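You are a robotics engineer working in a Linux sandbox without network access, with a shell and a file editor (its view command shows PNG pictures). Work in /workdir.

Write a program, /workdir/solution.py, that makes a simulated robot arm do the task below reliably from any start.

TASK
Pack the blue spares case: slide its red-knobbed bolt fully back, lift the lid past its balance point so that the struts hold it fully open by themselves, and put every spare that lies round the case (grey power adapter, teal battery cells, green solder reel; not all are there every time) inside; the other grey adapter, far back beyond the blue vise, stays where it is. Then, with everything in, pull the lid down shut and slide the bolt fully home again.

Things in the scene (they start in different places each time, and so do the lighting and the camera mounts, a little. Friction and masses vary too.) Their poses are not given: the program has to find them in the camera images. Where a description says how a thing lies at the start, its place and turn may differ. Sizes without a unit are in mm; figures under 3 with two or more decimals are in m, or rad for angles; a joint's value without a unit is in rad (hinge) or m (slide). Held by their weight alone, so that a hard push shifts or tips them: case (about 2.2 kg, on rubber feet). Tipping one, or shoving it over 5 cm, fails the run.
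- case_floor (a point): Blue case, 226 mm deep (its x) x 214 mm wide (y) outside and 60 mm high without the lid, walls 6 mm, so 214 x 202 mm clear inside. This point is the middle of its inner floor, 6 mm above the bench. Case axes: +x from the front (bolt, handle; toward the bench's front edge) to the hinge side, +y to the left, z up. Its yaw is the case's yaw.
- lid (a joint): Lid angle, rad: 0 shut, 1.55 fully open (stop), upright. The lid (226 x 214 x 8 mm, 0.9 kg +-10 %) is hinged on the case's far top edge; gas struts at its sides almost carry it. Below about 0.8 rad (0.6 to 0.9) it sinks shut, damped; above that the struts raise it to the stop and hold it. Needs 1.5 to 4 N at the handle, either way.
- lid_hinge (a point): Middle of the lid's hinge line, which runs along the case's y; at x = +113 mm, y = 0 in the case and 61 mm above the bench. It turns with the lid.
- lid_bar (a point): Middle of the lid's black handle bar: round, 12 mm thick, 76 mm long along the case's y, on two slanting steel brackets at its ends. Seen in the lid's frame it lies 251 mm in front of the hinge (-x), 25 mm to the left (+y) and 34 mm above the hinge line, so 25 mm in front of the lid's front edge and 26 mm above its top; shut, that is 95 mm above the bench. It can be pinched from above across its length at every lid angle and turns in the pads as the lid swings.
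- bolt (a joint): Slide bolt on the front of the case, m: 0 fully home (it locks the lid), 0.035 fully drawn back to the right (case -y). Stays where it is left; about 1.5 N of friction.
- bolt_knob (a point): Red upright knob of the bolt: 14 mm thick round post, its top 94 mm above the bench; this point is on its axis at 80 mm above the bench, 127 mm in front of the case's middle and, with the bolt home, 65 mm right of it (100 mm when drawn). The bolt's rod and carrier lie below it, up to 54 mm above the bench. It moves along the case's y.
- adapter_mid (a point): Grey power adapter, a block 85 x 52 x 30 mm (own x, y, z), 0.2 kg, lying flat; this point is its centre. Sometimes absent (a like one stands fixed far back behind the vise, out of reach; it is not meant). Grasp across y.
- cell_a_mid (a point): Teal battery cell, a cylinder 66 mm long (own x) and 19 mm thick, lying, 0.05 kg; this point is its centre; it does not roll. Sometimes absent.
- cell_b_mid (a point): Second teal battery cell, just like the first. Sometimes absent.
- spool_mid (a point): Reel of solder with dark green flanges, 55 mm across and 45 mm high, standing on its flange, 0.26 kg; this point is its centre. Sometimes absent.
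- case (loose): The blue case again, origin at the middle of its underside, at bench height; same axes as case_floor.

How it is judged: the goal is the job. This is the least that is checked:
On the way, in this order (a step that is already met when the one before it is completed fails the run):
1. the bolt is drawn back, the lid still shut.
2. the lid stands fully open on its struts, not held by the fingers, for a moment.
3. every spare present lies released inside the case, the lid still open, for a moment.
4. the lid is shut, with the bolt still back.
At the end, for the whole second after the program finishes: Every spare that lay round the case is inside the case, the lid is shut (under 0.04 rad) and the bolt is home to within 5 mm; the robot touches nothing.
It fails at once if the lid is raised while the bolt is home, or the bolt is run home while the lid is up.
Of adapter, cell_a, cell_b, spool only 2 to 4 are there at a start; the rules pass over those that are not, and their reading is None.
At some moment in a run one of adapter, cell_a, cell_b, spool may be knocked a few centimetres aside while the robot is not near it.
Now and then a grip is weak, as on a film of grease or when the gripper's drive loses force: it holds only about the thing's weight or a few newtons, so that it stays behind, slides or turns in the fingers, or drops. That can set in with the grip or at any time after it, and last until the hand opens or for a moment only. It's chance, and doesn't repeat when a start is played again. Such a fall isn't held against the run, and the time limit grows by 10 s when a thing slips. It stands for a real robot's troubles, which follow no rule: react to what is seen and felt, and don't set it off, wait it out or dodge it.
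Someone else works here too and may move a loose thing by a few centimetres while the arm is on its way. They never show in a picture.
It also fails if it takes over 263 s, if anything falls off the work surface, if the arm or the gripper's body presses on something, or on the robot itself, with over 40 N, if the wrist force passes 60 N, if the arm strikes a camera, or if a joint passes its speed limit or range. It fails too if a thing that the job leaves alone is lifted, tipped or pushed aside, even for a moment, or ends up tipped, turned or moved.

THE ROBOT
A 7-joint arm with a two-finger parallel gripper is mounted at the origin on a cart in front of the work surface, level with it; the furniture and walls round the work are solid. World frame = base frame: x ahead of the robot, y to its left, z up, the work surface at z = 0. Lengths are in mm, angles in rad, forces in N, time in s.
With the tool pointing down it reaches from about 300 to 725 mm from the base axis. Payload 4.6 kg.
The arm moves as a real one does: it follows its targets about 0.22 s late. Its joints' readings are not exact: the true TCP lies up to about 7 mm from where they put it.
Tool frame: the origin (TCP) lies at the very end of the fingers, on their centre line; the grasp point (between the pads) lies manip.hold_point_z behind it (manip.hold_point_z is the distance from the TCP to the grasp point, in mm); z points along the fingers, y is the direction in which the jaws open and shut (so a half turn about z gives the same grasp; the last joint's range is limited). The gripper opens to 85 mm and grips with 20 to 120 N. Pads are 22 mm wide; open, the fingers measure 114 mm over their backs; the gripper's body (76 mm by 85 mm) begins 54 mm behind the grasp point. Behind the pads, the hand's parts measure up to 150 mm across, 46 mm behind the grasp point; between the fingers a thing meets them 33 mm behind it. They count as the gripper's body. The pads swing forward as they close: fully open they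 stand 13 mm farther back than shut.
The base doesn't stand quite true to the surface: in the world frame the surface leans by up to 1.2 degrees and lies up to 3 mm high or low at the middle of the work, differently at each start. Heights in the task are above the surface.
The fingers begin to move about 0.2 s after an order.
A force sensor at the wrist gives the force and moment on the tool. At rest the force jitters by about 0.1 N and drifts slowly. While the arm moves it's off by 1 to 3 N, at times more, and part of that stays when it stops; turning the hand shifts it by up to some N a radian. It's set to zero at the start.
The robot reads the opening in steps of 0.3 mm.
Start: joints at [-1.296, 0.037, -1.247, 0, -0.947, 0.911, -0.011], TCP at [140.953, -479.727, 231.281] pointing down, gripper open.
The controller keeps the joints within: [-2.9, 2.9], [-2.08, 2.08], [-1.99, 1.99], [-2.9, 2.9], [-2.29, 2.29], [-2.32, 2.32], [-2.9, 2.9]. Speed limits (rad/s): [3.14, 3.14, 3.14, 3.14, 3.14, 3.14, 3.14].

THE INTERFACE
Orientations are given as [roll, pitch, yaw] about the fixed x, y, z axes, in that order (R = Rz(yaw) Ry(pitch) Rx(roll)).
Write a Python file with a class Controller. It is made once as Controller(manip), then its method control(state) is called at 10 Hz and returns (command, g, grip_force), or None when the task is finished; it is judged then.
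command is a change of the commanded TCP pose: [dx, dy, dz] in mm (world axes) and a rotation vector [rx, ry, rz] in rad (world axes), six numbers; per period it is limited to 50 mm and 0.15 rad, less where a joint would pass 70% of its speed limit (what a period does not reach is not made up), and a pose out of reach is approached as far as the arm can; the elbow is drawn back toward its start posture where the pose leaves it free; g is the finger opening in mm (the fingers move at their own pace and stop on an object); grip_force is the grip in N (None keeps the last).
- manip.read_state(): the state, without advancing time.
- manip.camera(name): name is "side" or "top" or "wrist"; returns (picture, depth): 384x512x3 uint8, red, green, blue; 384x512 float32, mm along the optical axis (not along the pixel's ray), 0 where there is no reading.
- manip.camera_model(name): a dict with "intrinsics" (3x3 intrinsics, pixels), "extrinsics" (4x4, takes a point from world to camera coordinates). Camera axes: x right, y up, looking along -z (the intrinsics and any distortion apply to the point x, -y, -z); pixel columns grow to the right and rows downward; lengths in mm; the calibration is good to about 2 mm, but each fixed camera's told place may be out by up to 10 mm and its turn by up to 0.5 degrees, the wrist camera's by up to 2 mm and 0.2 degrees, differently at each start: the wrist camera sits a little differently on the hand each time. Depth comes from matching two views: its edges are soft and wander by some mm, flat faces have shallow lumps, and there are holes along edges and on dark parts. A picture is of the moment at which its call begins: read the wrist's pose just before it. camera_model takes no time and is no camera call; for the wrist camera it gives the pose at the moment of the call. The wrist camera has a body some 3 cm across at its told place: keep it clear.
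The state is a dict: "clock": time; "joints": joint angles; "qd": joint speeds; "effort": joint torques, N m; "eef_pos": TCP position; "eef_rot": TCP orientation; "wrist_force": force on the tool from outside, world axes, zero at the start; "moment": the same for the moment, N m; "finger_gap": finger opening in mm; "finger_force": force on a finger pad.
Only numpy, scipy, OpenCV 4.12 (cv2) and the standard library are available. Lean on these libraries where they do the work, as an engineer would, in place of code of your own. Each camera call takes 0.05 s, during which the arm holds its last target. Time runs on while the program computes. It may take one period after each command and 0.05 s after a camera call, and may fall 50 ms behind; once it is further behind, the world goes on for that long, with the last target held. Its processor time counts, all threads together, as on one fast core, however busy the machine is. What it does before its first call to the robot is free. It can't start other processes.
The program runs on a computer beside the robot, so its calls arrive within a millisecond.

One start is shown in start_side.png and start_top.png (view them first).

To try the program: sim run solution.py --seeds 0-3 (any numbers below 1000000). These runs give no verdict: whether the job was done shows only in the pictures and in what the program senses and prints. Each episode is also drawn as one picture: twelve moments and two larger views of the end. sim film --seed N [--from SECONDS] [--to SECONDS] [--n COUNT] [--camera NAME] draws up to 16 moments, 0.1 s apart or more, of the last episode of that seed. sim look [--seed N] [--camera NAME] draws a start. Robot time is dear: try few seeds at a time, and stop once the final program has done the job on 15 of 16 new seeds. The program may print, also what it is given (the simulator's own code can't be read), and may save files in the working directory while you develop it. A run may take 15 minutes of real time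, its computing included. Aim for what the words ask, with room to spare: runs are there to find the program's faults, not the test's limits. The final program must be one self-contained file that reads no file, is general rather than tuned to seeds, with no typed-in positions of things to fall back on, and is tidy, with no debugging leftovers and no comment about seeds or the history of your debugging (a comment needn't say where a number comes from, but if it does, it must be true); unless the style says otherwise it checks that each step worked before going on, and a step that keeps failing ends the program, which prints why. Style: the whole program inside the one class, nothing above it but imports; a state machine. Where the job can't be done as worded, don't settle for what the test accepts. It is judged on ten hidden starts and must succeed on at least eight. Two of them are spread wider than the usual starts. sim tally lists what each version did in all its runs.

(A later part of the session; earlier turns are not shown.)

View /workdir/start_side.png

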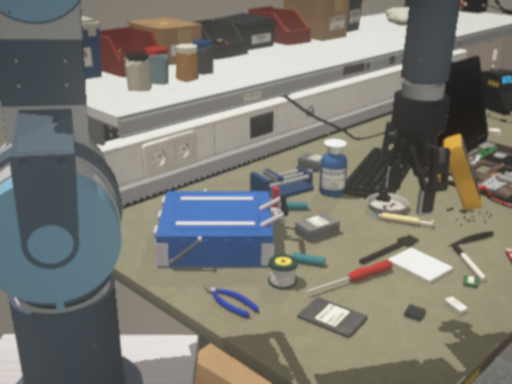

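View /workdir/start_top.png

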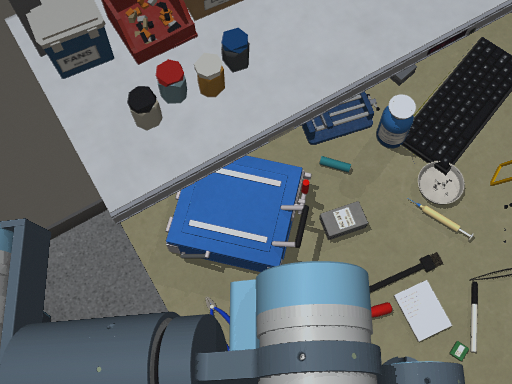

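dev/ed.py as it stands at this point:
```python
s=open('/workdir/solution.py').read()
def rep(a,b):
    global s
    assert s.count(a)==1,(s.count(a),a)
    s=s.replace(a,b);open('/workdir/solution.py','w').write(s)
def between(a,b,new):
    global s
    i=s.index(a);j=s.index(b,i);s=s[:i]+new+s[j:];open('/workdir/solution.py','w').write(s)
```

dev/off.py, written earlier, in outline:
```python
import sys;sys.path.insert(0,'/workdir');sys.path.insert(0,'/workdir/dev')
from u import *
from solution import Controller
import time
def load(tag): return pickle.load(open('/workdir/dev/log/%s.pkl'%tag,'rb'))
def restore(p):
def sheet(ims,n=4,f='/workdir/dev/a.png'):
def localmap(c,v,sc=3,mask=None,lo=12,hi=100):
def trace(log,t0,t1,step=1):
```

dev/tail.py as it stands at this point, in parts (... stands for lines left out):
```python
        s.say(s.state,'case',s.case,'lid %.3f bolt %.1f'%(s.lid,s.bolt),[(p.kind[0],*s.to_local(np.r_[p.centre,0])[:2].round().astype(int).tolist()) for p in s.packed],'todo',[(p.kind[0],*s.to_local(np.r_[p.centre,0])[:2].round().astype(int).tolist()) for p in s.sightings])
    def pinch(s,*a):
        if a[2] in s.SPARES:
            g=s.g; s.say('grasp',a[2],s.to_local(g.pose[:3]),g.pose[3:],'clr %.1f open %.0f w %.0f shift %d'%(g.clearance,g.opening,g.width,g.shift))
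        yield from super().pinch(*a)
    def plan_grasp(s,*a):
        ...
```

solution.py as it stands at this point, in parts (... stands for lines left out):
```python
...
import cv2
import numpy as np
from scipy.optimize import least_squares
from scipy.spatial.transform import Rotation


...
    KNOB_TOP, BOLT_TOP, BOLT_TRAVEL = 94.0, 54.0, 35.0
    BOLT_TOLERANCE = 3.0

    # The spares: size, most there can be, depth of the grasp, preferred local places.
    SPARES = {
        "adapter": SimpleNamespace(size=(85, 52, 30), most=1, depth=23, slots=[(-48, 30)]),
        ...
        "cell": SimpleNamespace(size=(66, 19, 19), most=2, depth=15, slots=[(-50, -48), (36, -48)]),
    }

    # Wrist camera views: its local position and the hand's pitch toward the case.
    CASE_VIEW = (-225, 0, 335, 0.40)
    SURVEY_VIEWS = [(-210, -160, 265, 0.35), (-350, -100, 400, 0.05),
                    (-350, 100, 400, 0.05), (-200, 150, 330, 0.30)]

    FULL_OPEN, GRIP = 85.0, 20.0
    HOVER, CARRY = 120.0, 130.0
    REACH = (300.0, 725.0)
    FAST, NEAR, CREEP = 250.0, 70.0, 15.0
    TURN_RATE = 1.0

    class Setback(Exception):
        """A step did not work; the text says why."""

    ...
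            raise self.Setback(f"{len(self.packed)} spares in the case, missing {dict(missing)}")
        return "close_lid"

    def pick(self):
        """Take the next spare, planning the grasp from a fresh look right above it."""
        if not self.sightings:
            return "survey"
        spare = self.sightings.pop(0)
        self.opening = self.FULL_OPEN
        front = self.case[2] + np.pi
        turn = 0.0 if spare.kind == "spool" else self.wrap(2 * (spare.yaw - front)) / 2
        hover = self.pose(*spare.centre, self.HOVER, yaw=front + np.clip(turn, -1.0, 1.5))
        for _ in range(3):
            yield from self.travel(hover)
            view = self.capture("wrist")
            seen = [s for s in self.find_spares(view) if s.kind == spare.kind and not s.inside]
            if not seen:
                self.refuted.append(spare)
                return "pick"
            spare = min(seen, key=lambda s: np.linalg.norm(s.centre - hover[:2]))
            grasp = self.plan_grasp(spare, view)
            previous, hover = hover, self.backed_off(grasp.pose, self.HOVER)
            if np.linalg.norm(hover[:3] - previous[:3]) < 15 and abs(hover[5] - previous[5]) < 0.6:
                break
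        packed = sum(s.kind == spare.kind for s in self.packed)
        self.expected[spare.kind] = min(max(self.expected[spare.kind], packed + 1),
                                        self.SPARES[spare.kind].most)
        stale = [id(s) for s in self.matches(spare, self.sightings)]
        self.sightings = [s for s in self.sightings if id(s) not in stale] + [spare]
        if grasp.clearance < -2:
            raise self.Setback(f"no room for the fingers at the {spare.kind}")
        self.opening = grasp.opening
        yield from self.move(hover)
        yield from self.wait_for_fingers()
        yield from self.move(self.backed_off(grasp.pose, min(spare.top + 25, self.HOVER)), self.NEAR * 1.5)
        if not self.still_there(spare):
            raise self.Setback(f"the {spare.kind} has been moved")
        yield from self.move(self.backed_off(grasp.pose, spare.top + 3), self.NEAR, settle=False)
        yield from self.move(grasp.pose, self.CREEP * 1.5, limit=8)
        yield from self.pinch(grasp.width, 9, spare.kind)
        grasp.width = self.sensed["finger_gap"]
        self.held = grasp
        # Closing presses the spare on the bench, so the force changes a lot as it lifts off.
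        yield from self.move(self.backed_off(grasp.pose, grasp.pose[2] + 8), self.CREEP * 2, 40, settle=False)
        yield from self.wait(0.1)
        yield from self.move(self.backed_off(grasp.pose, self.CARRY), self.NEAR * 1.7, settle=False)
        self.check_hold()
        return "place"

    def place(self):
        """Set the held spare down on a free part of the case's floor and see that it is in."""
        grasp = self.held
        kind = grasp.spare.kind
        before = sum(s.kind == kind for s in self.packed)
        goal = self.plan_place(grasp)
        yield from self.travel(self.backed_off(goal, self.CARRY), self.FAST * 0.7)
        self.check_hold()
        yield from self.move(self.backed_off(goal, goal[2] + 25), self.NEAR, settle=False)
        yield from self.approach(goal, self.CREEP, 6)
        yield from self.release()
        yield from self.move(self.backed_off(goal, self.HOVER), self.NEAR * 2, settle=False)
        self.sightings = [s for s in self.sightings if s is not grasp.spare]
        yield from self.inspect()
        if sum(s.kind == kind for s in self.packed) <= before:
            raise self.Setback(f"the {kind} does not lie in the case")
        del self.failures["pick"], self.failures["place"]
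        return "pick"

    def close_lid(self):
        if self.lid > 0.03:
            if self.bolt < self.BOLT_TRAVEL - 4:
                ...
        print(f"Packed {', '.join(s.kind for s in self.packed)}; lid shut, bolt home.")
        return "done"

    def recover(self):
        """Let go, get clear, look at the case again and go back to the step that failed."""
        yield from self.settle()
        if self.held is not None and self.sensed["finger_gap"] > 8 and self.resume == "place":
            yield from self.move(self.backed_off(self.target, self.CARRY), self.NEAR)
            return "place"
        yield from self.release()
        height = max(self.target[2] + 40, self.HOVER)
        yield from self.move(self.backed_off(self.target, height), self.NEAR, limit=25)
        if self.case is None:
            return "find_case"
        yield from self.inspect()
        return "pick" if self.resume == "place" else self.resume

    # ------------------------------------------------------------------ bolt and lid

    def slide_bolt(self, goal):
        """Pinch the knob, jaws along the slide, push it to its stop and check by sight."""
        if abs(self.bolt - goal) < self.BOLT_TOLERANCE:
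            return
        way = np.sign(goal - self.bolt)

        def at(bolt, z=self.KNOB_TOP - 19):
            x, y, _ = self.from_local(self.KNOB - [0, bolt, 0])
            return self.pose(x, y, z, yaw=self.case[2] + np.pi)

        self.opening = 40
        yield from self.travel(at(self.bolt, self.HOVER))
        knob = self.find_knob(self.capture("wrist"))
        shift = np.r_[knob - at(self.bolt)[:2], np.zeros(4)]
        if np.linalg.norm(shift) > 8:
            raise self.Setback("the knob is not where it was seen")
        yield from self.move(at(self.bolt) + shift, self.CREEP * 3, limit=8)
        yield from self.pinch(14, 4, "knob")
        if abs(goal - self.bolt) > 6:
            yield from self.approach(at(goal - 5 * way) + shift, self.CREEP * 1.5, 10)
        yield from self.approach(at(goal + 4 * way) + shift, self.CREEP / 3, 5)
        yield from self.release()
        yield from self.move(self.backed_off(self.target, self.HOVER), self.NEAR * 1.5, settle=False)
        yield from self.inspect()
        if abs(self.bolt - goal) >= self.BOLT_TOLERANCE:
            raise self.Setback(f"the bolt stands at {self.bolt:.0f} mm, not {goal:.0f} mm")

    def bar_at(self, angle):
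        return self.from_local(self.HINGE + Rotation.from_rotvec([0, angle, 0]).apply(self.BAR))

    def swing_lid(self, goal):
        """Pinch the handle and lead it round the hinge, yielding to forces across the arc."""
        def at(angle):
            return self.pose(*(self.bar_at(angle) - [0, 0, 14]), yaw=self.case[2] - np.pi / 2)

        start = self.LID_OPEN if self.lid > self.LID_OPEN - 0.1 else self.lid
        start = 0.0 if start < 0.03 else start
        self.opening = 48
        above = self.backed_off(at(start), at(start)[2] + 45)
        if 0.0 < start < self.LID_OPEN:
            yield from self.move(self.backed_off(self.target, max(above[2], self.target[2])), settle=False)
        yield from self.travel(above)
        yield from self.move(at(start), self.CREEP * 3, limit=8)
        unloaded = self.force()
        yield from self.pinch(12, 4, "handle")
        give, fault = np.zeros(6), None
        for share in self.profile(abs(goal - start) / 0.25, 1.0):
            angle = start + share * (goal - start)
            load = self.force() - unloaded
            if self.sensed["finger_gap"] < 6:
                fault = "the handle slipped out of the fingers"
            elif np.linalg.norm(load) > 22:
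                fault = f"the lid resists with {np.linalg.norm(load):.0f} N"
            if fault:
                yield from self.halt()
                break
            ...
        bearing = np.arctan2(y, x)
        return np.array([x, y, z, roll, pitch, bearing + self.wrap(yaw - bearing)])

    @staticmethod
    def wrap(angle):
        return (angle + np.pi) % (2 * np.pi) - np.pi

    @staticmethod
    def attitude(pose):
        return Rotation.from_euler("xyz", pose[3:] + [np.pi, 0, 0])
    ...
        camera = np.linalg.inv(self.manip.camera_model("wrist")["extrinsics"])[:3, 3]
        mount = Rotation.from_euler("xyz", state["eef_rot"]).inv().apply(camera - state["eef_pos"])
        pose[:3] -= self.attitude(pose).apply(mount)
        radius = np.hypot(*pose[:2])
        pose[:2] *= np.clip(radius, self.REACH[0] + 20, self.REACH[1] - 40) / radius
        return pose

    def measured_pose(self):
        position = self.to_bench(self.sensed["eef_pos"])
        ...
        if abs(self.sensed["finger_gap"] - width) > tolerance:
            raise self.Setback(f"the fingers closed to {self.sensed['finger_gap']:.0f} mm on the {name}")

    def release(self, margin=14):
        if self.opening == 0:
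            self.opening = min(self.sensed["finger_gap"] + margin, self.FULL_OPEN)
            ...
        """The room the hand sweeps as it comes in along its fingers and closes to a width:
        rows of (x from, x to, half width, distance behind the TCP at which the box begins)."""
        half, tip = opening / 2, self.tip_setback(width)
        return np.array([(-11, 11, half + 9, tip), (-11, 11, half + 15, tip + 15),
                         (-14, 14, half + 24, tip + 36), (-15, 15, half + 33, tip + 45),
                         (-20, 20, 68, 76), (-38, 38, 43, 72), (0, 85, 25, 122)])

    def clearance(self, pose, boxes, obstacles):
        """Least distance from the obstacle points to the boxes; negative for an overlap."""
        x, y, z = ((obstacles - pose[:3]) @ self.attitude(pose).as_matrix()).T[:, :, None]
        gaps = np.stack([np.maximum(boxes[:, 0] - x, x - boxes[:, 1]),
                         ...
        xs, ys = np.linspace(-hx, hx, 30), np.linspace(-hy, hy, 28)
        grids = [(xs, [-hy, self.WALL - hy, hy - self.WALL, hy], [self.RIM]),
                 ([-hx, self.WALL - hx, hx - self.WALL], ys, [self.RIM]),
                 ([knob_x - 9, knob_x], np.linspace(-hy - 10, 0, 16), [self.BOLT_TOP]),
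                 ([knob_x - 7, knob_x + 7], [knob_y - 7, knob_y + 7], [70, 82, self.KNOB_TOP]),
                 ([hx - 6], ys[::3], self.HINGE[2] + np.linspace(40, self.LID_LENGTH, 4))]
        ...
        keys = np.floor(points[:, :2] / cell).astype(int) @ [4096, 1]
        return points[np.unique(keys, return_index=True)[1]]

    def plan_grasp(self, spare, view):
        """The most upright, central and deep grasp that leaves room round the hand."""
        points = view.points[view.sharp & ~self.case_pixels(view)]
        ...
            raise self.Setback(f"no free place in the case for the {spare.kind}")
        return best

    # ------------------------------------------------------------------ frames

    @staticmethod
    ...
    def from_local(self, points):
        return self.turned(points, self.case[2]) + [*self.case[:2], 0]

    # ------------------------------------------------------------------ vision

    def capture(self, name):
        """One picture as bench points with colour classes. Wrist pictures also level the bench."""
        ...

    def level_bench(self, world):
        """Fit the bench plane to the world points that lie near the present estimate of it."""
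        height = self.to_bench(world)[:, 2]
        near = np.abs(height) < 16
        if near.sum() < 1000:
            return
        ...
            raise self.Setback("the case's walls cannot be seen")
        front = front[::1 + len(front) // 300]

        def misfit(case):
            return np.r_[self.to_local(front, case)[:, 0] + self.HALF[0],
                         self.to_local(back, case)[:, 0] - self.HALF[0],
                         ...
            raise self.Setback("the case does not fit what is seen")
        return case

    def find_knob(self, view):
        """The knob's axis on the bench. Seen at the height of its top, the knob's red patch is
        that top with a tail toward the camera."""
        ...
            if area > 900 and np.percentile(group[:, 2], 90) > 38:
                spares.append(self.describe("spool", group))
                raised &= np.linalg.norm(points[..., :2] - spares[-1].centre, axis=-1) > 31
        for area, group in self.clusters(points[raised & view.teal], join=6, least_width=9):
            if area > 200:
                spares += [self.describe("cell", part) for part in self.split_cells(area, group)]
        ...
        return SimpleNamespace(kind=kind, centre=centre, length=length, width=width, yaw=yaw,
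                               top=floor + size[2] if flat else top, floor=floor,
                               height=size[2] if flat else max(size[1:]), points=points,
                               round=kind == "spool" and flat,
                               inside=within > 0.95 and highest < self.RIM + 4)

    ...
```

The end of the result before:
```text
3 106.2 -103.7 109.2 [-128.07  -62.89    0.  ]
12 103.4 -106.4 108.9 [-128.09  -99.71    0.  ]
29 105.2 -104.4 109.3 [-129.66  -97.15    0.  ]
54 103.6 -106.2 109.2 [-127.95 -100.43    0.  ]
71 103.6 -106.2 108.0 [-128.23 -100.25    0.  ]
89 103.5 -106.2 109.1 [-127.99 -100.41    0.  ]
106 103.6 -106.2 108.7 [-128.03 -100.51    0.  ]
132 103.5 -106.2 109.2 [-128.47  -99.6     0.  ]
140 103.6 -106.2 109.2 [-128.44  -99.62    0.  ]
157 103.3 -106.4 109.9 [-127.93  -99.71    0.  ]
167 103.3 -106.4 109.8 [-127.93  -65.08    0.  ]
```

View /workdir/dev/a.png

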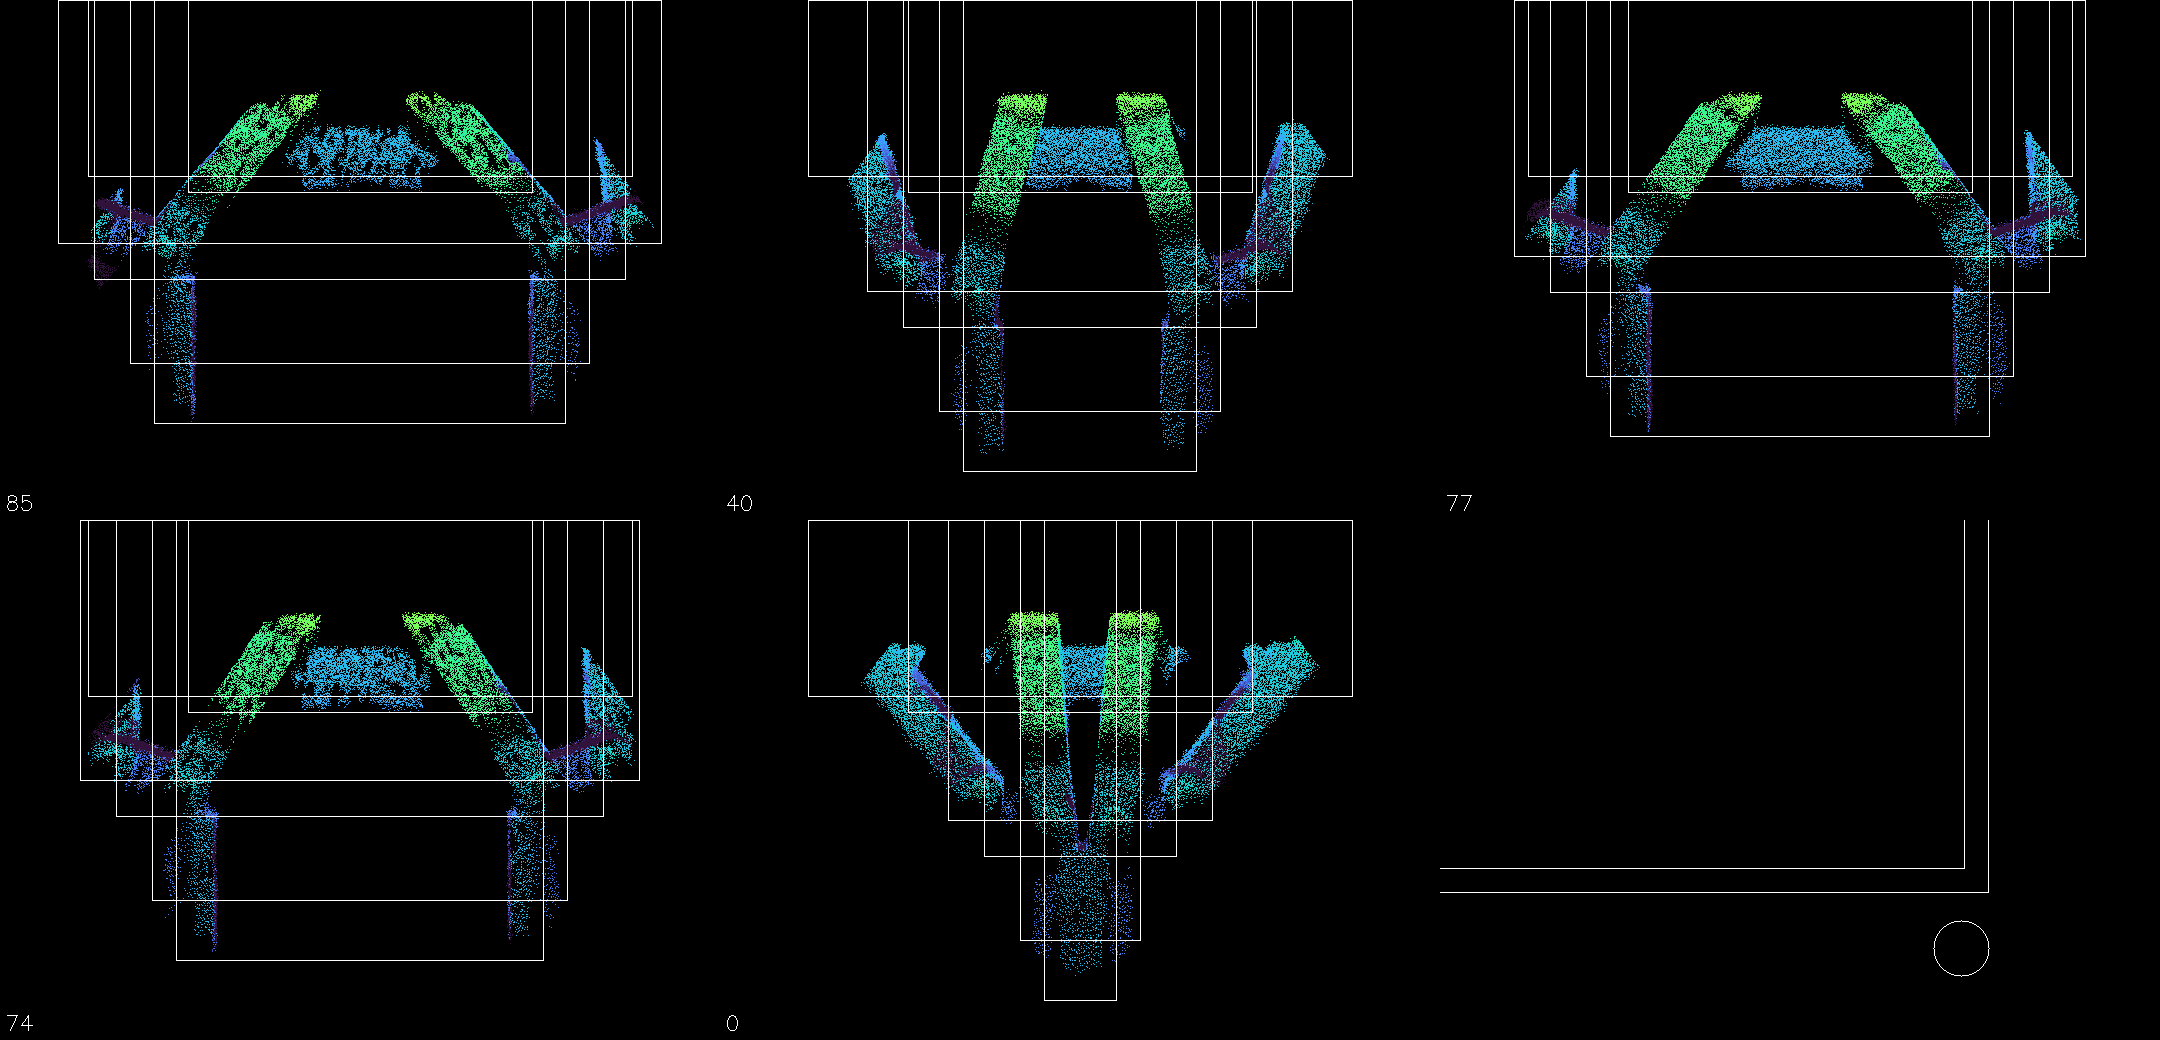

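```bash
cd /workdir; python3 - <<'E'
import sys;sys.path.insert(0,'dev')
from ed import *
between("    # The spares: size","    # Wrist camera views",'''    # The spares in packing order: size, most there can be, depth of the grasp and preferred local
    # places. The first one goes to the back, since a loaded hand can only see the front half.
    SPARES = {
        "adapter": SimpleNamespace(size=(85, 52, 30), most=1, depth=23, slots=[(-52, 32)]),
        "spool": SimpleNamespace(size=(55, 55, 45), most=1, depth=36, slots=[(-60, 36)]),
        "cell": SimpleNamespace(size=(66, 19, 19), most=2, depth=15, slots=[(-56, -56), (-56, -16)]),
    }
    FIRST_SLOT = (48, 24)

''')
between("    FULL_OPEN, GRIP","    class Setback",'''    # The robot: hand, working heights of the TCP, reach and speeds.
    FULL_OPEN, GRIP = 85.0, 20.0
    HOVER, CARRY = 115.0, 130.0
    REACH = (300.0, 725.0)
    SHOULDER, WRIST_TO_TCP, WRIST_REACH = np.array([0.0, 0.0, 295.0]), 368.0, 765.0
    FAST, NEAR, CREEP = 250.0, 70.0, 15.0
    TURN_RATE = 1.0

''')
between("    def pick(self):","    def close_lid(self):",'''    def pick(self):
        """Take the next spare. One with little room round it waits for the others to go."""
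        if not self.sightings:
            return "survey"
        sighting = min(self.sightings, key=lambda s: (s.cramped, list(self.SPARES).index(s.kind)))
        self.forget(sighting)
        spare, obstacles, grasp = yield from self.study(sighting)
        if spare is None:
            self.refuted.append(sighting)
            return "pick"
        self.forget(spare)
        others_first = not sighting.cramped and any(not s.cramped for s in self.sightings)
        spare.cramped = grasp.room < 4
        self.sightings.append(spare)
        self.expected[spare.kind] = min(max(self.expected[spare.kind], self.count_packed(spare.kind) + 1),
                                        self.SPARES[spare.kind].most)
        if spare.cramped and others_first:
            return "pick"
        if grasp.room < 1.5:
            yield from self.nudge(spare, obstacles)
            raise self.Setback(f"no room for the fingers at the {spare.kind}; pushed it aside")

        self.opening = grasp.opening
        yield from self.travel(self.backed_off(grasp.pose, self.HOVER))
        yield from self.wait_for_fingers()
        yield from self.move(self.backed_off(grasp.pose, min(spare.top + 22, self.HOVER)),
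                             self.NEAR * (1.5 if grasp.room > 6 else 0.5))
        if not self.still_there(spare):
            raise self.Setback(f"the {spare.kind} has been moved")
        yield from self.move(grasp.pose, self.CREEP * (2 if grasp.room > 6 else 0.8), limit=8)
        yield from self.pinch(grasp.width, 10, spare.kind)
        self.held = grasp
        # Closing presses the spare on the bench, so the force changes a lot as it lifts off.
        yield from self.move(self.backed_off(grasp.pose, grasp.pose[2] + 8), self.CREEP * 2, 40, settle=False)
        yield from self.wait(0.1)
        yield from self.move(self.backed_off(grasp.pose, self.CARRY), self.NEAR * 1.7, settle=False)
        self.check_hold()
        return "place"

    def place(self):
        """Set the held spare down on a free part of the case's floor and see that it is in."""
        grasp, spare = self.held, self.held.spare
        before = self.count_packed(spare.kind)
        contents = list(self.packed)
        if contents:
            lookout = self.pose(*self.from_local([25, 0, self.CARRY]), yaw=self.case[2] + np.pi)
            yield from self.travel(lookout, self.FAST * 0.7)
            self.check_hold()
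            contents += [s for s in self.find_spares(self.capture("wrist"), self.RIM + 20) if s.floor > 0]
        goal = self.plan_place(grasp, contents)
        yield from self.travel(self.backed_off(goal, self.CARRY), self.FAST * 0.7)
        self.check_hold()
        touchdown = max(goal[2], self.FLOOR + grasp.pose[2] - spare.floor)
        yield from self.move(self.backed_off(goal, touchdown + 28), self.NEAR, settle=False)
        yield from self.approach(goal, self.CREEP, 6)
        yield from self.release(self.RELEASE)
        yield from self.move(self.backed_off(goal, self.HOVER), self.NEAR * 2, settle=False)
        self.forget(spare)
        yield from self.inspect()
        if self.count_packed(spare.kind) <= before:
            raise self.Setback(f"the {spare.kind} does not lie in the case")
        del self.failures["pick"], self.failures["place"]
        return "pick"

''')
rep("FULL_OPEN, GRIP = 85.0, 20.0","FULL_OPEN, RELEASE, GRIP = 85.0, 10.0, 20.0")
between("    def recover(self):","    # ------------------------------------------------------------------ bolt and lid",'''    def recover(self):
        """Get clear, look at the case again and go back to the step that failed."""
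        yield from self.settle()
        if self.held is not None and self.sensed["finger_gap"] > 8:
            height = max(self.target[2], self.CARRY)
            yield from self.move(self.backed_off(self.target, height), self.NEAR, limit=30)
            return "place"
        if self.case is None:
            return "find_case"
        yield from self.release(self.RELEASE)
        height = max(self.target[2], self.HOVER)
        yield from self.move(self.backed_off(self.target, height), self.NEAR * 1.5, limit=30, settle=False)
        yield from self.settle()
        self.adopt_pose()
        yield from self.inspect()
        return "pick" if self.resume == "place" else self.resume

    # ------------------------------------------------------------------ spares

    def study(self, sighting):
        """Look at a sighted spare from above and plan its grasp, looking again if the grasp lies
        away from the viewpoint. Gives the spare, the obstacles and the grasp, or three Nones."""
        self.opening = self.FULL_OPEN
        front = self.case[2] + np.pi
        turn = 0.0 if sighting.round else self.wrap(2 * (sighting.yaw - front)) / 2
        hover = self.pose(*sighting.centre, self.HOVER, yaw=front + np.clip(turn, -1.0, 1.5))
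        spare, obstacles, grasp = None, None, None
        for _ in range(3):
            yield from self.travel(self.within_reach(hover))
            view = self.capture("wrist")
            seen = [s for s in self.find_spares(view) if s.kind == sighting.kind and not s.inside]
            if not seen:
                break
            spare = min(seen, key=lambda s: np.linalg.norm(s.centre - (spare or sighting).centre))
            obstacles = self.obstacles_round(spare, view)
            grasp = self.plan_grasp(spare, obstacles)
            previous, hover = hover, self.backed_off(grasp.pose, self.HOVER)
            if np.linalg.norm(hover[:3] - previous[:3]) < 20 and abs(hover[5] - previous[5]) < 0.6:
                break
        return spare, obstacles, grasp

    def nudge(self, spare, obstacles):
        """Push a spare toward open bench with the shut fingers."""
        start, end = self.plan_nudge(spare, obstacles)
        self.opening = 1.0
        yield from self.travel(self.backed_off(start, self.HOVER))
        yield from self.wait_for_fingers()
        yield from self.move(self.backed_off(start, min(spare.top + 10, self.HOVER)), self.NEAR * 0.7)
        yield from self.move(start, self.CREEP, limit=8)
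        yield from self.approach(end, self.CREEP * 1.3, 10)
        yield from self.move(self.target + 0.1 * (start - end), self.CREEP * 2, limit=30)

    def count_packed(self, kind):
        return sum(spare.kind == kind for spare in self.packed)

    @staticmethod
    def is_same(spare, other):
        return spare.kind == other.kind and np.linalg.norm(spare.centre - other.centre) < 30

    def forget(self, spare):
        self.sightings = [s for s in self.sightings if not self.is_same(s, spare)]

    def note_sightings(self, spares):
        """List the spares outside the case, except where two close looks have found nothing."""
        for spare in spares:
            known = any(self.is_same(spare, s) for s in self.sightings)
            if not (spare.inside or known or sum(self.is_same(spare, s) for s in self.refuted) >= 2):
                self.sightings.append(spare)

''')
s=open('solution.py').read();i=s.index("    @staticmethod\n    def matches(");s=s[:i].rstrip()+"\n";open('solution.py','w').write(s)
import ed;ed.s=s
rep('''        radius = np.hypot(*pose[:2])
        pose[:2] *= np.clip(radius, self.REACH[0] + 20, self.REACH[1] - 40) / radius
        return pose
''','''        return self.within_reach(pose)

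    def wrist_at(self, pose):
        return pose[:3] - self.attitude(pose).apply([0, 0, self.WRIST_TO_TCP])

    def within_reach(self, pose):
        """The pose, shifted along the arm's bearing if its wrist is too near or too far."""
        x, y, z = self.wrist_at(pose) - self.SHOULDER
        radius = np.hypot(x, y)
        wanted = np.clip(radius, self.REACH[0], np.sqrt(self.WRIST_REACH ** 2 - z ** 2))
        return pose + np.r_[x, y, np.zeros(4)] * (wanted / radius - 1)

    def reachable(self, pose):
        """Whether the arm can come down to the pose along the fingers, last joint included."""
        high = self.backed_off(pose, self.CARRY)
        x, y, _ = self.wrist_at(high)
        return abs(pose[5] - np.arctan2(y, x)) < 2.4 and np.allclose(self.within_reach(high), high)
''')
between("        return np.array([(-11, 11, half + 9","    def clearance(",'''        return np.array([(-11, 11, half + 9, tip), (-11, 11, half + 15, tip + 15),
                         (-14, 14, half + 24, tip + 38), (-15, 15, half + 33, tip + 45),
                         (-15, 15, 45, 54), (-15, 15, 55, 63), (-20, 20, 64, 72),
                         (-38, 38, 43, 72), (0, 85, 25, 122)])

''')
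rep("np.linspace(-hy - 10, 0, 16)","np.linspace(-hy - 12, -25, 16)")
between("    def plan_grasp(self","    # ------------------------------------------------------------------ frames",'''    def footprint(self, spare):
        """Points that cover a spare's top."""
        grid = np.array(list(itertools.product(np.linspace(-0.5, 0.5, 13), np.linspace(-0.5, 0.5, 9), [0])))
        if spare.round:
            grid /= np.maximum(2 * np.linalg.norm(grid, axis=1, keepdims=True), 1)
        return self.turned(grid * [spare.length, spare.width, 0], spare.yaw) + [*spare.centre, spare.top]

    def obstacles_round(self, spare, view):
        """The case and whatever else is seen to stand up near a spare."""
        points = view.points[view.sharp & ~self.case_pixels(view)]
        points = points[(points[:, 2] > self.floor_under(points) + 6) & (points[:, 2] < self.HOVER - 20)]
        others = self.thinned(points[~self.on_footprint(points, spare, 7)])
        obstacles = np.vstack([others, self.case_obstacles()])
        return obstacles[np.linalg.norm(obstacles[:, :2] - spare.centre, axis=1) < 200]

    def grasp_options(self, spare):
        """Ways to take a spare, cheapest first: upright, central, deep and wide open is best."""
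        turns = np.arange(16) * np.pi / 8 if spare.round else (0, np.pi)
        jaws = [(turn, spare.width, spare.length) for turn in turns]
        if not spare.round and spare.length < self.FULL_OPEN - 12:
            jaws += [(turn, spare.length, spare.width) for turn in (np.pi / 2, -np.pi / 2)]
        leans = [(0, pitch) for pitch in (0, 0.25, -0.25, 0.45, -0.45, 0.6, -0.6)]
        leans += [] if spare.round else [(roll, 0) for roll in (0.13, -0.13, 0.25, -0.25)]
        depth = self.SPARES[spare.kind].depth
        options = []
        for (turn, width, length), (roll, pitch), bite, margin in itertools.product(
                jaws, leans, {depth, max(0.55 * depth, 13)}, (22, 12)):
            yaw = self.pose(*spare.centre, 0, yaw=spare.yaw + turn)[5]
            cost = (14 * abs(roll) + 8 * abs(pitch) + 0.25 * (depth - bite) + 0.3 * (22 - margin)
                    + 0.8 * abs(yaw - self.target[5]) + 3 * (width > length))
            for shift in (0, 0.15, -0.15, 0.3, -0.3) if length > 60 else (0,):
                options.append((cost + 18 * abs(shift), roll, pitch, yaw, width, length, bite, margin, shift))
        return sorted(options)

    def plan_grasp(self, spare, obstacles):
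        """The grasp that best trades its cost against the room round the hand."""
        best = None
        for cost, roll, pitch, yaw, width, length, bite, margin, shift in self.grasp_options(spare):
            if best is not None and best.score >= 10 - cost:
                break
            slant = abs(np.sin(roll))
            span = width * np.cos(roll) + spare.height * slant
            tip = max(spare.top - bite, spare.floor + 3.5 + 11 * abs(np.sin(pitch)) + (span / 2 + 8) * slant)
            overlap = spare.top - tip - width / 2 * slant
            aim = spare.top - (spare.height / 2 if roll else min(bite / 2, 9))
            centre = spare.centre + shift * length * np.array([np.cos(yaw), np.sin(yaw)])
            pose = self.backed_off(np.r_[centre, aim, roll, pitch, yaw],
                                   tip - self.tip_setback(width) * np.cos(pitch))
            opening = min(span + margin, self.FULL_OPEN)
            room = self.clearance(pose, self.hand_boxes(opening, width), obstacles)
            score = min(room, 10) - cost - 3 * max(4 - room, 0) - max(12 - overlap, 0)
            if overlap > 8 and (best is None or score > best.score) and self.reachable(pose):
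                best = SimpleNamespace(score=score, room=room, pose=pose, opening=opening,
                                       width=width, length=length, spare=spare)
        if best is None:
            raise self.Setback(f"the {spare.kind} is out of reach")
        return best

    def plan_nudge(self, spare, obstacles, stroke=55.0):
        """Start and end pose of a push on one of a spare's sides that leaves it with most room."""
        boxes, body = self.hand_boxes(0, 0), self.footprint(spare)[:, :2]
        nearest = cKDTree(obstacles[:, :2])
        height = max(spare.floor + 7, spare.top - 20)
        best_score, best = -np.inf, None
        for side, slant, quarter, pitch in itertools.product(range(4), (0, 0.5, -0.5), range(4), (0, 0.3, -0.3)):
            normal = spare.yaw + side * np.pi / 2
            extent = (spare.width if side % 2 else spare.length) / 2 + 22
            behind = spare.centre - extent * np.array([np.cos(normal), np.sin(normal)])
            push = stroke * np.array([np.cos(normal + slant), np.sin(normal + slant)])
            start = self.pose(*behind, height, 0, pitch, normal + quarter * np.pi / 2)
            path = [start + np.r_[share * push, np.zeros(4)] for share in (0, 0.3, 0.6, 1)]
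            room = min(self.clearance(pose, boxes, obstacles) for pose in path)
            freed = nearest.query(body + 0.8 * push)[0]
            score = (min(room, 8) + min(freed.min(), 30) + 0.3 * min(freed.mean(), 70)
                     - 10 * abs(pitch) - 0.5 * abs(start[5] - self.target[5]))
            if room > 2 and score > best_score and self.reachable(start) and self.reachable(path[-1]):
                best_score, best = score, (start, path[-1])
        if best is None:
            raise self.Setback(f"no room to grasp or push the {spare.kind}")
        return best

    def plan_place(self, grasp, contents):
        """The pose nearest to one of the spare's slots that leaves room for it and the hand,
        if need be by letting go a little above the floor."""
        spare = grasp.spare
        endwise = grasp.width > grasp.length + 15
        pitch = 0.0 if endwise else grasp.pose[4]
        held_at = self.attitude(grasp.pose).inv().apply(
            np.r_[spare.centre, spare.top - spare.height / 2] - grasp.pose[:3])
        hand = self.hand_boxes(min(grasp.width + self.RELEASE, self.FULL_OPEN), grasp.width)
        body = np.array([(-grasp.length / 2, grasp.length / 2, grasp.width / 2, -100)])
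        obstacles = np.vstack([self.case_obstacles()] + [
            self.thinned(np.vstack([s.points, self.footprint(s)]), 4.0) for s in contents])
        slots = np.array(self.SPARES[spare.kind].slots if contents else [self.FIRST_SLOT])
        options = []
        for x, y in itertools.product(range(-88, 89, 8), range(-80, 81, 8)):
            astray = 0.07 * np.linalg.norm(slots - (x, y), axis=1).min()
            options += [(astray + 0.25 * drop + 2 * (quarter % 2 != endwise) + 0.5 * (quarter != 2),
                         x, y, quarter, drop) for quarter in range(4) for drop in (0, 7, 16)]
        best_score, best_room, best = -np.inf, -np.inf, None
        for cost, x, y, quarter, drop in sorted(options):
            if best_score >= 9 - cost:
                break
            centre = self.from_local([x, y, self.FLOOR + 1.5 + drop + spare.height / 2])
            level = self.pose(*centre, yaw=self.case[2] + quarter * np.pi / 2)
            room = self.clearance(level, body, obstacles)
            if room < 0:
                continue
            pose = level + [0, 0, 0, 0, pitch, 0]
            pose[:3] -= self.attitude(pose).apply(held_at)
            room = min(room, self.clearance(pose, hand, obstacles))
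            score = min(room, 9) - cost - 3 * max(6 - room, 0)
            if score > best_score and self.reachable(pose):
                best_score, best_room, best = score, room, pose
        if best_room < 0:
            raise self.Setback(f"no free place in the case for the {spare.kind}")
        return best

''')
rep("from scipy.spatial.transform","from scipy.spatial import cKDTree\nfrom scipy.spatial.transform")
rep('''    # ------------------------------------------------------------------ vision
''','''    def floor_under(self, points):
        """Height of what a thing would lie on at these points: the case's floor or the bench."""
        return self.FLOOR * (np.abs(self.to_local(points)[:, :2]) < self.HALF).all(axis=1)

    # ------------------------------------------------------------------ vision
''')
rep('''        height = self.to_bench(world)[:, 2]
        near''','''        if self.case is not None:
            world = world - np.outer(self.floor_under(self.to_bench(world)), [0, 0, 1])
        height = self.to_bench(world)[:, 2]
        near''')
between("        def misfit(case):","    def find_knob(self",'''        def misfit(guess):
            # The colour mask shaves the outline, more so at the far edge, which is seen aslant.
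            case, shaved = guess[:3], guess[3]
            return np.r_[self.to_local(front, case)[:, 0] + self.HALF[0],
                         self.to_local(back, case)[:, 0] - self.HALF[0] + 2 * shaved,
                         2 * (np.abs(self.to_local(sides, case)[:, 1]) - self.HALF[1] + shaved)]

        guess = np.r_[self.case, 0.0]
        for scale in (20.0, 3.0):
            fit = least_squares(misfit, guess, loss="cauchy", f_scale=scale, x_scale=[1, 1, 0.01, 1],
                                bounds=([-np.inf] * 3 + [-5], [np.inf] * 3 + [5]))
            guess = fit.x
        if np.median(np.abs(fit.fun)) > 5:
            raise self.Setback("the case does not fit what is seen")
        return guess[:3]

''')
rep("points[raised & view.teal], join","points[raised & view.teal & ~reel], join")
rep('''round=kind == "spool" and flat,''','''round=kind == "spool" and flat, cramped=False,''')
rep("def release(self, margin=14):","def release(self, margin):")
rep('''        yield from self.release()
        yield from self.move(self.backed_off(self.target, self.HOVER), self.NEAR * 1.5''','''        yield from self.release(self.RELEASE)
        yield from self.move(self.backed_off(self.target, self.HOVER), self.NEAR * 1.5''')
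rep("at(self.bolt) + shift, self.CREEP * 3, limit=8","at(self.bolt) + shift, self.CREEP * 2, limit=8")
rep("at(self.bolt, self.HOVER)","at(self.bolt, self.HOVER - 5)")
E
sed -i "s/'clr %.1f open %.0f w %.0f shift %d'%(g.clearance,g.opening,g.width,g.shift)/'room %.1f open %.0f w %.0f'%(g.room,g.opening,g.width)/" dev/tail.py
cat >> dev/tail.py <<'E'
    def plan_place(s,g,c):
        p=super().plan_place(g,c); s.say('  put',s.to_local(p[:3]),p[3:]); return p
    def plan_nudge(s,sp,o):
        p=super().plan_nudge(sp,o); s.say('  nudge',s.to_local(np.r_[sp.centre,0]),round(sp.yaw-s.case[2],2),'room %.1f'%s.g.room,s.to_local(p[0][:3]),s.to_local(p[1][:3]),p[0][3:]); return p
E
cat > dev/t_plan.py <<'E'
from off import *
from types import SimpleNamespace as NS
c=Controller(None);c.case=np.array([460,-140,1.5]);c.bolt=35;c.target=np.array([450,-300,115,0,0,-1.64])
def mk(kind,x,y,yaw,floor=0):
    z=c.SPARES[kind].size;s=NS(kind=kind,centre=c.from_local([x,y,0])[:2],length=z[0],width=z[1],yaw=c.case[2]+yaw,top=z[2]+floor,floor=floor,height=z[2],round=kind=='spool');s.points=c.footprint(s);return s
if __name__=='__main__':
  O=c.case_obstacles()
  for kind,xs in (('adapter',(-141,-150,-160,-170,-180,-190)),('cell',(-124,-135,-145,-160,-175)),('spool',(-143,-163,-180))):
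    for yaw in ((1.57,1.2) if kind!='spool' else (0,)):
      for x in xs:
        r=[]
        for y in (-130,-90,-40,10,70):
            s=mk(kind,x-(12 if yaw==1.2 else 0),y,yaw);t=time.time();g=c.plan_grasp(s,O);txt='%5.1f r%5.2f p%5.2f %.2fs'%(g.room,g.pose[3],g.pose[4],time.time()-t)
            if g.room<1.5:
                try: a,b=c.plan_nudge(s,O);txt+=' N%4d'%np.degrees(np.arctan2(*(c.to_local(b[:3])-c.to_local(a[:3]))[1::-1]))
                except Exception as e: txt+=' XXXXX'
            else: txt+='      '
            r.append(txt)
        print(kind,yaw,x,' | '.join(r))
  rng=np.random.default_rng(0)
  for trial in range(14):
    cont=[];out=[]
    order=['adapter','spool','cell','cell']
    if trial>6: rng.shuffle(order)
    for k in order:
        s=mk(k,-150 if k=='cell' and trial%2 else -260,-80,1.57);g=c.plan_grasp(s,O);t=time.time()
        try: p=c.plan_place(g,cont)
        except Exception as e: out.append('XXX');continue
        L=c.to_local(p[:3]);out.append('%s(%d,%d,%d) %.2fs'%(k[0],*L,time.time()-t))
        if not cont and trial>1: cont.append(mk(k,L[0]-rng.uniform(20,60),L[1]-rng.uniform(0,40),rng.uniform(0,3),6))
        else: cont.append(mk(k,L[0],L[1],p[5]-c.case[2]+(1.57 if g.width>60 else 0),6))
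    print(out)
E
python3 dev/t_plan.py; python3 - <<'E'
import sys;sys.path.insert(0,'dev')
from off import *
log,pics=load(26235)
for p in pics[2:]:
    c,v=restore(p)
    if v.eye[2]>300 and abs(c.to_local(v.eye)[1])<30:
        c.lid=c.measure_lid(v);c.case=c.fit_case(v);L=c.to_local(v.points[v.sharp]);f=L[(abs(L[:,:2])<80).all(1)&(L[:,2]<14),2]
        print(c.case,c.to_local(np.r_[c.find_knob(v),0]),len(f),np.median(f) if len(f) else 0)
E
```

```text
adapter 1.57 -141  10.5 r 0.00 p 0.00 0.02s       |  -9.0 r 0.00 p 0.00 0.08s N-118 |  -8.5 r 0.00 p 0.00 0.10s N-118 |  -7.8 r 0.00 p 0.25 0.11s N-118 |  -7.4 r 0.00 p-0.25 0.08s N 118
adapter 1.57 -150  10.5 r 0.00 p 0.00 0.01s       |  -9.0 r 0.00 p 0.00 0.08s N-118 |  -2.9 r 0.25 p 0.00 0.08s N-118 |  -2.9 r 0.25 p 0.00 0.07s N 118 |  -2.9 r 0.25 p 0.00 0.07s N 118
adapter 1.57 -160  10.5 r 0.00 p 0.00 0.01s       |  -8.9 r 0.13 p 0.00 0.07s N-118 |  -0.5 r 0.25 p 0.00 0.07s N-118 |   3.5 r 0.25 p 0.00 0.08s       |   3.4 r 0.25 p 0.00 0.09s      
adapter 1.57 -170  10.5 r 0.00 p 0.00 0.01s       |  -9.0 r 0.00 p 0.00 0.08s N-118 |  -0.5 r 0.25 p 0.00 0.08s N-118 |   9.5 r 0.25 p 0.00 0.03s       |   9.5 r 0.25 p 0.00 0.03s      
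adapter 1.57 -180   9.8 r 0.13 p 0.00 0.01s       |   2.4 r 0.25 p 0.00 0.08s       |   2.4 r 0.25 p 0.00 0.07s       |  14.8 r 0.25 p 0.00 0.01s       |  14.8 r 0.25 p 0.00 0.01s      
adapter 1.57 -190   8.8 r 0.00 p 0.00 0.01s       |   7.0 r 0.25 p 0.00 0.06s       |   7.1 r 0.25 p 0.00 0.03s       |  11.0 r 0.13 p 0.00 0.00s       |  11.0 r 0.13 p 0.00 0.00s      
adapter 1.2 -141  15.8 r 0.00 p 0.00 0.01s       |  -6.4 r 0.25 p 0.00 0.08s N  97 |  -9.8 r 0.00 p 0.25 0.08s N-139 |  -0.5 r 0.25 p 0.00 0.09s N-139 |   3.7 r 0.25 p 0.00 0.08s      
adapter 1.2 -150  19.1 r 0.00 p 0.00 0.02s       |  -3.1 r 0.25 p 0.00 0.10s N  97 |  -4.4 r 0.25 p 0.00 0.10s N-139 |   3.7 r 0.25 p 0.00 0.07s       |   3.6 r 0.25 p 0.00 0.07s      
adapter 1.2 -160  10.0 r 0.00 p 0.00 0.00s       |   2.5 r 0.25 p 0.00 0.09s       |   1.6 r 0.25 p 0.00 0.08s       |   6.8 r 0.25 p 0.00 0.03s       |   7.6 r 0.25 p 0.00 0.02s      
adapter 1.2 -170  13.6 r 0.00 p 0.00 0.00s       |   7.7 r 0.25 p 0.00 0.06s       |   7.7 r 0.25 p 0.00 0.06s       |   9.9 r 0.25 p 0.00 0.01s       |  15.7 r 0.25 p 0.00 0.01s      
adapter 1.2 -180  11.9 r 0.13 p 0.00 0.00s       |  15.4 r 0.25 p 0.00 0.04s       |   8.8 r 0.25 p 0.00 0.01s       |  16.2 r 0.25 p 0.00 0.01s       |   8.4 r 0.00 p 0.00 0.00s      
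adapter 1.2 -190  14.5 r 0.00 p 0.00 0.00s       |   9.1 r 0.25 p 0.00 0.01s       |  16.1 r 0.25 p 0.00 0.01s       |  11.3 r 0.13 p 0.00 0.00s       |  18.3 r 0.00 p 0.00 0.00s      
cell 1.57 -124   4.8 r 0.00 p 0.00 0.09s       | -11.1 r 0.00 p 0.45 0.10s XXXXX |   0.1 r 0.00 p 0.60 0.09s XXXXX |   0.1 r 0.00 p 0.60 0.09s N-118 |   7.6 r 0.00 p 0.25 0.03s      
cell 1.57 -135   4.8 r 0.00 p 0.00 0.08s       |  -2.0 r 0.00 p 0.45 0.09s XXXXX |   9.2 r 0.00 p 0.60 0.07s       |   9.2 r 0.00 p 0.60 0.07s       |  17.6 r 0.00 p 0.25 0.01s      
cell 1.57 -145   4.8 r 0.00 p 0.00 0.08s       |   3.5 r 0.00 p 0.45 0.09s       |  10.6 r 0.00 p 0.45 0.03s       |  12.6 r 0.00 p 0.45 0.03s       |  10.6 r 0.00 p 0.00 0.00s      
cell 1.57 -160   4.6 r 0.00 p 0.25 0.07s       |  18.4 r 0.00 p 0.45 0.03s       |  11.0 r 0.00 p 0.25 0.01s       |   9.0 r 0.00 p 0.00 0.01s       |  12.5 r 0.00 p 0.00 0.00s      
cell 1.57 -175  19.2 r 0.00 p 0.25 0.01s       |  19.2 r 0.00 p 0.25 0.01s       |  10.4 r 0.00 p 0.00 0.00s       |   8.5 r 0.00 p 0.00 0.00s       |   8.5 r 0.00 p 0.00 0.00s      
cell 1.2 -124   4.0 r 0.00 p 0.00 0.09s       |  -7.6 r 0.00 p 0.60 0.09s XXXXX |   5.5 r 0.00 p 0.60 0.09s       |   8.3 r 0.00 p 0.60 0.09s       |  13.4 r 0.00 p 0.45 0.04s      
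cell 1.2 -135   7.9 r 0.00 p 0.00 0.04s       |   0.2 r 0.00 p 0.60 0.10s N  97 |   8.8 r 0.00 p 0.45 0.06s       |  11.9 r 0.00 p 0.45 0.04s       |  14.7 r 0.00 p 0.25 0.01s      
cell 1.2 -145  11.6 r 0.00 p 0.00 0.02s       |   6.9 r 0.00 p 0.60 0.10s       |   9.4 r 0.00 p 0.25 0.02s       |  13.9 r 0.00 p 0.25 0.01s       |  10.6 r 0.00 p 0.00 0.01s      
cell 1.2 -160  17.0 r 0.00 p 0.00 0.02s       |  14.6 r 0.00 p 0.45 0.04s       |  11.9 r 0.00 p 0.00 0.01s       |  11.8 r 0.00 p 0.00 0.00s       |  12.1 r 0.00 p 0.00 0.00s      
cell 1.2 -175  12.5 r 0.00 p 0.00 0.01s       |   9.7 r 0.00 p 0.00 0.01s       |  15.2 r 0.00 p 0.00 0.00s       |  12.0 r 0.13 p 0.00 0.00s       |  17.4 r 0.00 p 0.00 0.00s      
spool 0 -143   3.8 r 0.00 p 0.25 0.08s       |   3.1 r 0.00 p 0.45 0.08s       |   4.9 r 0.00 p 0.60 0.08s       |   9.6 r 0.00 p 0.60 0.06s       |  15.0 r 0.00 p 0.00 0.00s      
spool 0 -163   8.5 r 0.00 p 0.25 0.05s       |  11.8 r 0.00 p 0.45 0.01s       |   9.0 r 0.00 p 0.00 0.00s       |  12.0 r 0.00 p 0.00 0.00s       |  20.3 r 0.00 p 0.00 0.00s      
spool 0 -180  13.3 r 0.00 p 0.00 0.00s       |   8.0 r 0.00 p 0.00 0.01s       |  12.8 r 0.00 p 0.00 0.00s       |  23.2 r 0.00 p 0.00 0.00s       |  33.3 r 0.00 p 0.00 0.00s      
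['a(48,24,10) 0.01s', 's(-64,23,11) 0.01s', 'c(-16,-39,11) 0.07s', 'c(56,-40,11) 0.52s']
['a(48,24,10) 0.01s', 's(-64,23,11) 0.01s', 'c(-24,-55,7) 0.05s', 'c(-32,-23,14) 0.11s']
['a(48,24,10) 0.01s', 's(-72,-23,11) 0.26s', 'c(8,-55,11) 0.27s', 'c(-64,56,27) 0.37s']
['a(48,24,10) 0.01s', 's(-64,23,11) 0.01s', 'c(-24,-63,7) 0.05s', 'c(7,72,7) 0.26s']
['a(48,24,10) 0.01s', 's(-64,23,11) 0.01s', 'c(-63,-47,27) 0.11s', 'c(48,55,27) 0.65s']
['a(48,24,10) 0.01s', 's(-32,55,11) 0.08s', 'c(-24,-55,7) 0.04s', 'c(-80,-16,7) 0.07s']
['a(48,24,10) 0.01s', 's(-64,-24,11) 0.04s', 'c(48,-40,11) 0.22s', 'c(-16,-64,27) 0.47s']
['c(23,24,7) 0.02s', 'a(48,0,10) 0.16s', 's(-72,24,11) 0.03s', 'c(-24,-55,7) 0.04s']
['c(48,24,11) 0.01s', 's(-64,23,11) 0.01s', 'a(-31,-48,26) 0.43s', 'c(40,48,18) 0.54s']
['c(23,24,7) 0.02s', 'c(-24,-71,7) 0.04s', 'a(24,24,10) 0.09s', 's(48,-48,27) 0.55s']
['s(48,24,11) 0.01s', 'a(-55,-47,26) 0.49s', 'c(-63,40,11) 0.06s', 'c(56,-40,11) 0.23s']
['a(48,24,10) 0.01s', 'c(-55,-16,7) 0.03s', 'c(-24,-71,7) 0.04s', 's(-64,48,27) 0.52s']
['c(48,24,11) 0.01s', 'a(-56,23,10) 0.02s', 'c(-56,-39,11) 0.03s', 's(56,-40,27) 0.47s']
['c(23,24,7) 0.02s', 'a(-56,40,26) 0.10s', 's(56,24,11) 0.20s', 'c(-24,-63,7) 0.04s']
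[ 464.24 -121.52    1.45] [-128.53  -64.61    0.  ] 0 0
[ 464.12 -121.56    1.45] [-128.42  -98.51    0.  ] 0 0
[ 463.85 -123.15    1.45] [-127.7  -99.     0. ] 15169 6.863894303190886
[ 463.83 -123.15    1.45] [-127.57  -99.3     0.  ] 15073 6.906847128328766
[ 463.76 -123.05    1.45] [-127.67  -99.25    0.  ] 14109 6.9262778763656
[ 463.85 -123.09    1.45] [-127.55  -99.3     0.  ] 13450 6.968594316070299
[ 463.8  -122.99    1.45] [-127.66  -99.39    0.  ] 9575 7.01678618897444
[ 463.74 -123.19    1.45] [-128.13  -98.42    0.  ] 8127 7.184963713360962
[ 463.8  -123.21    1.45] [-128.03  -98.51    0.  ] 8231 7.2514093323417255
[ 463.67 -123.11    1.45] [-128.33  -98.6     0.  ] 0 0
[ 463.66 -123.15    1.45] [-128.66  -63.89    0.  ] 0 0
```

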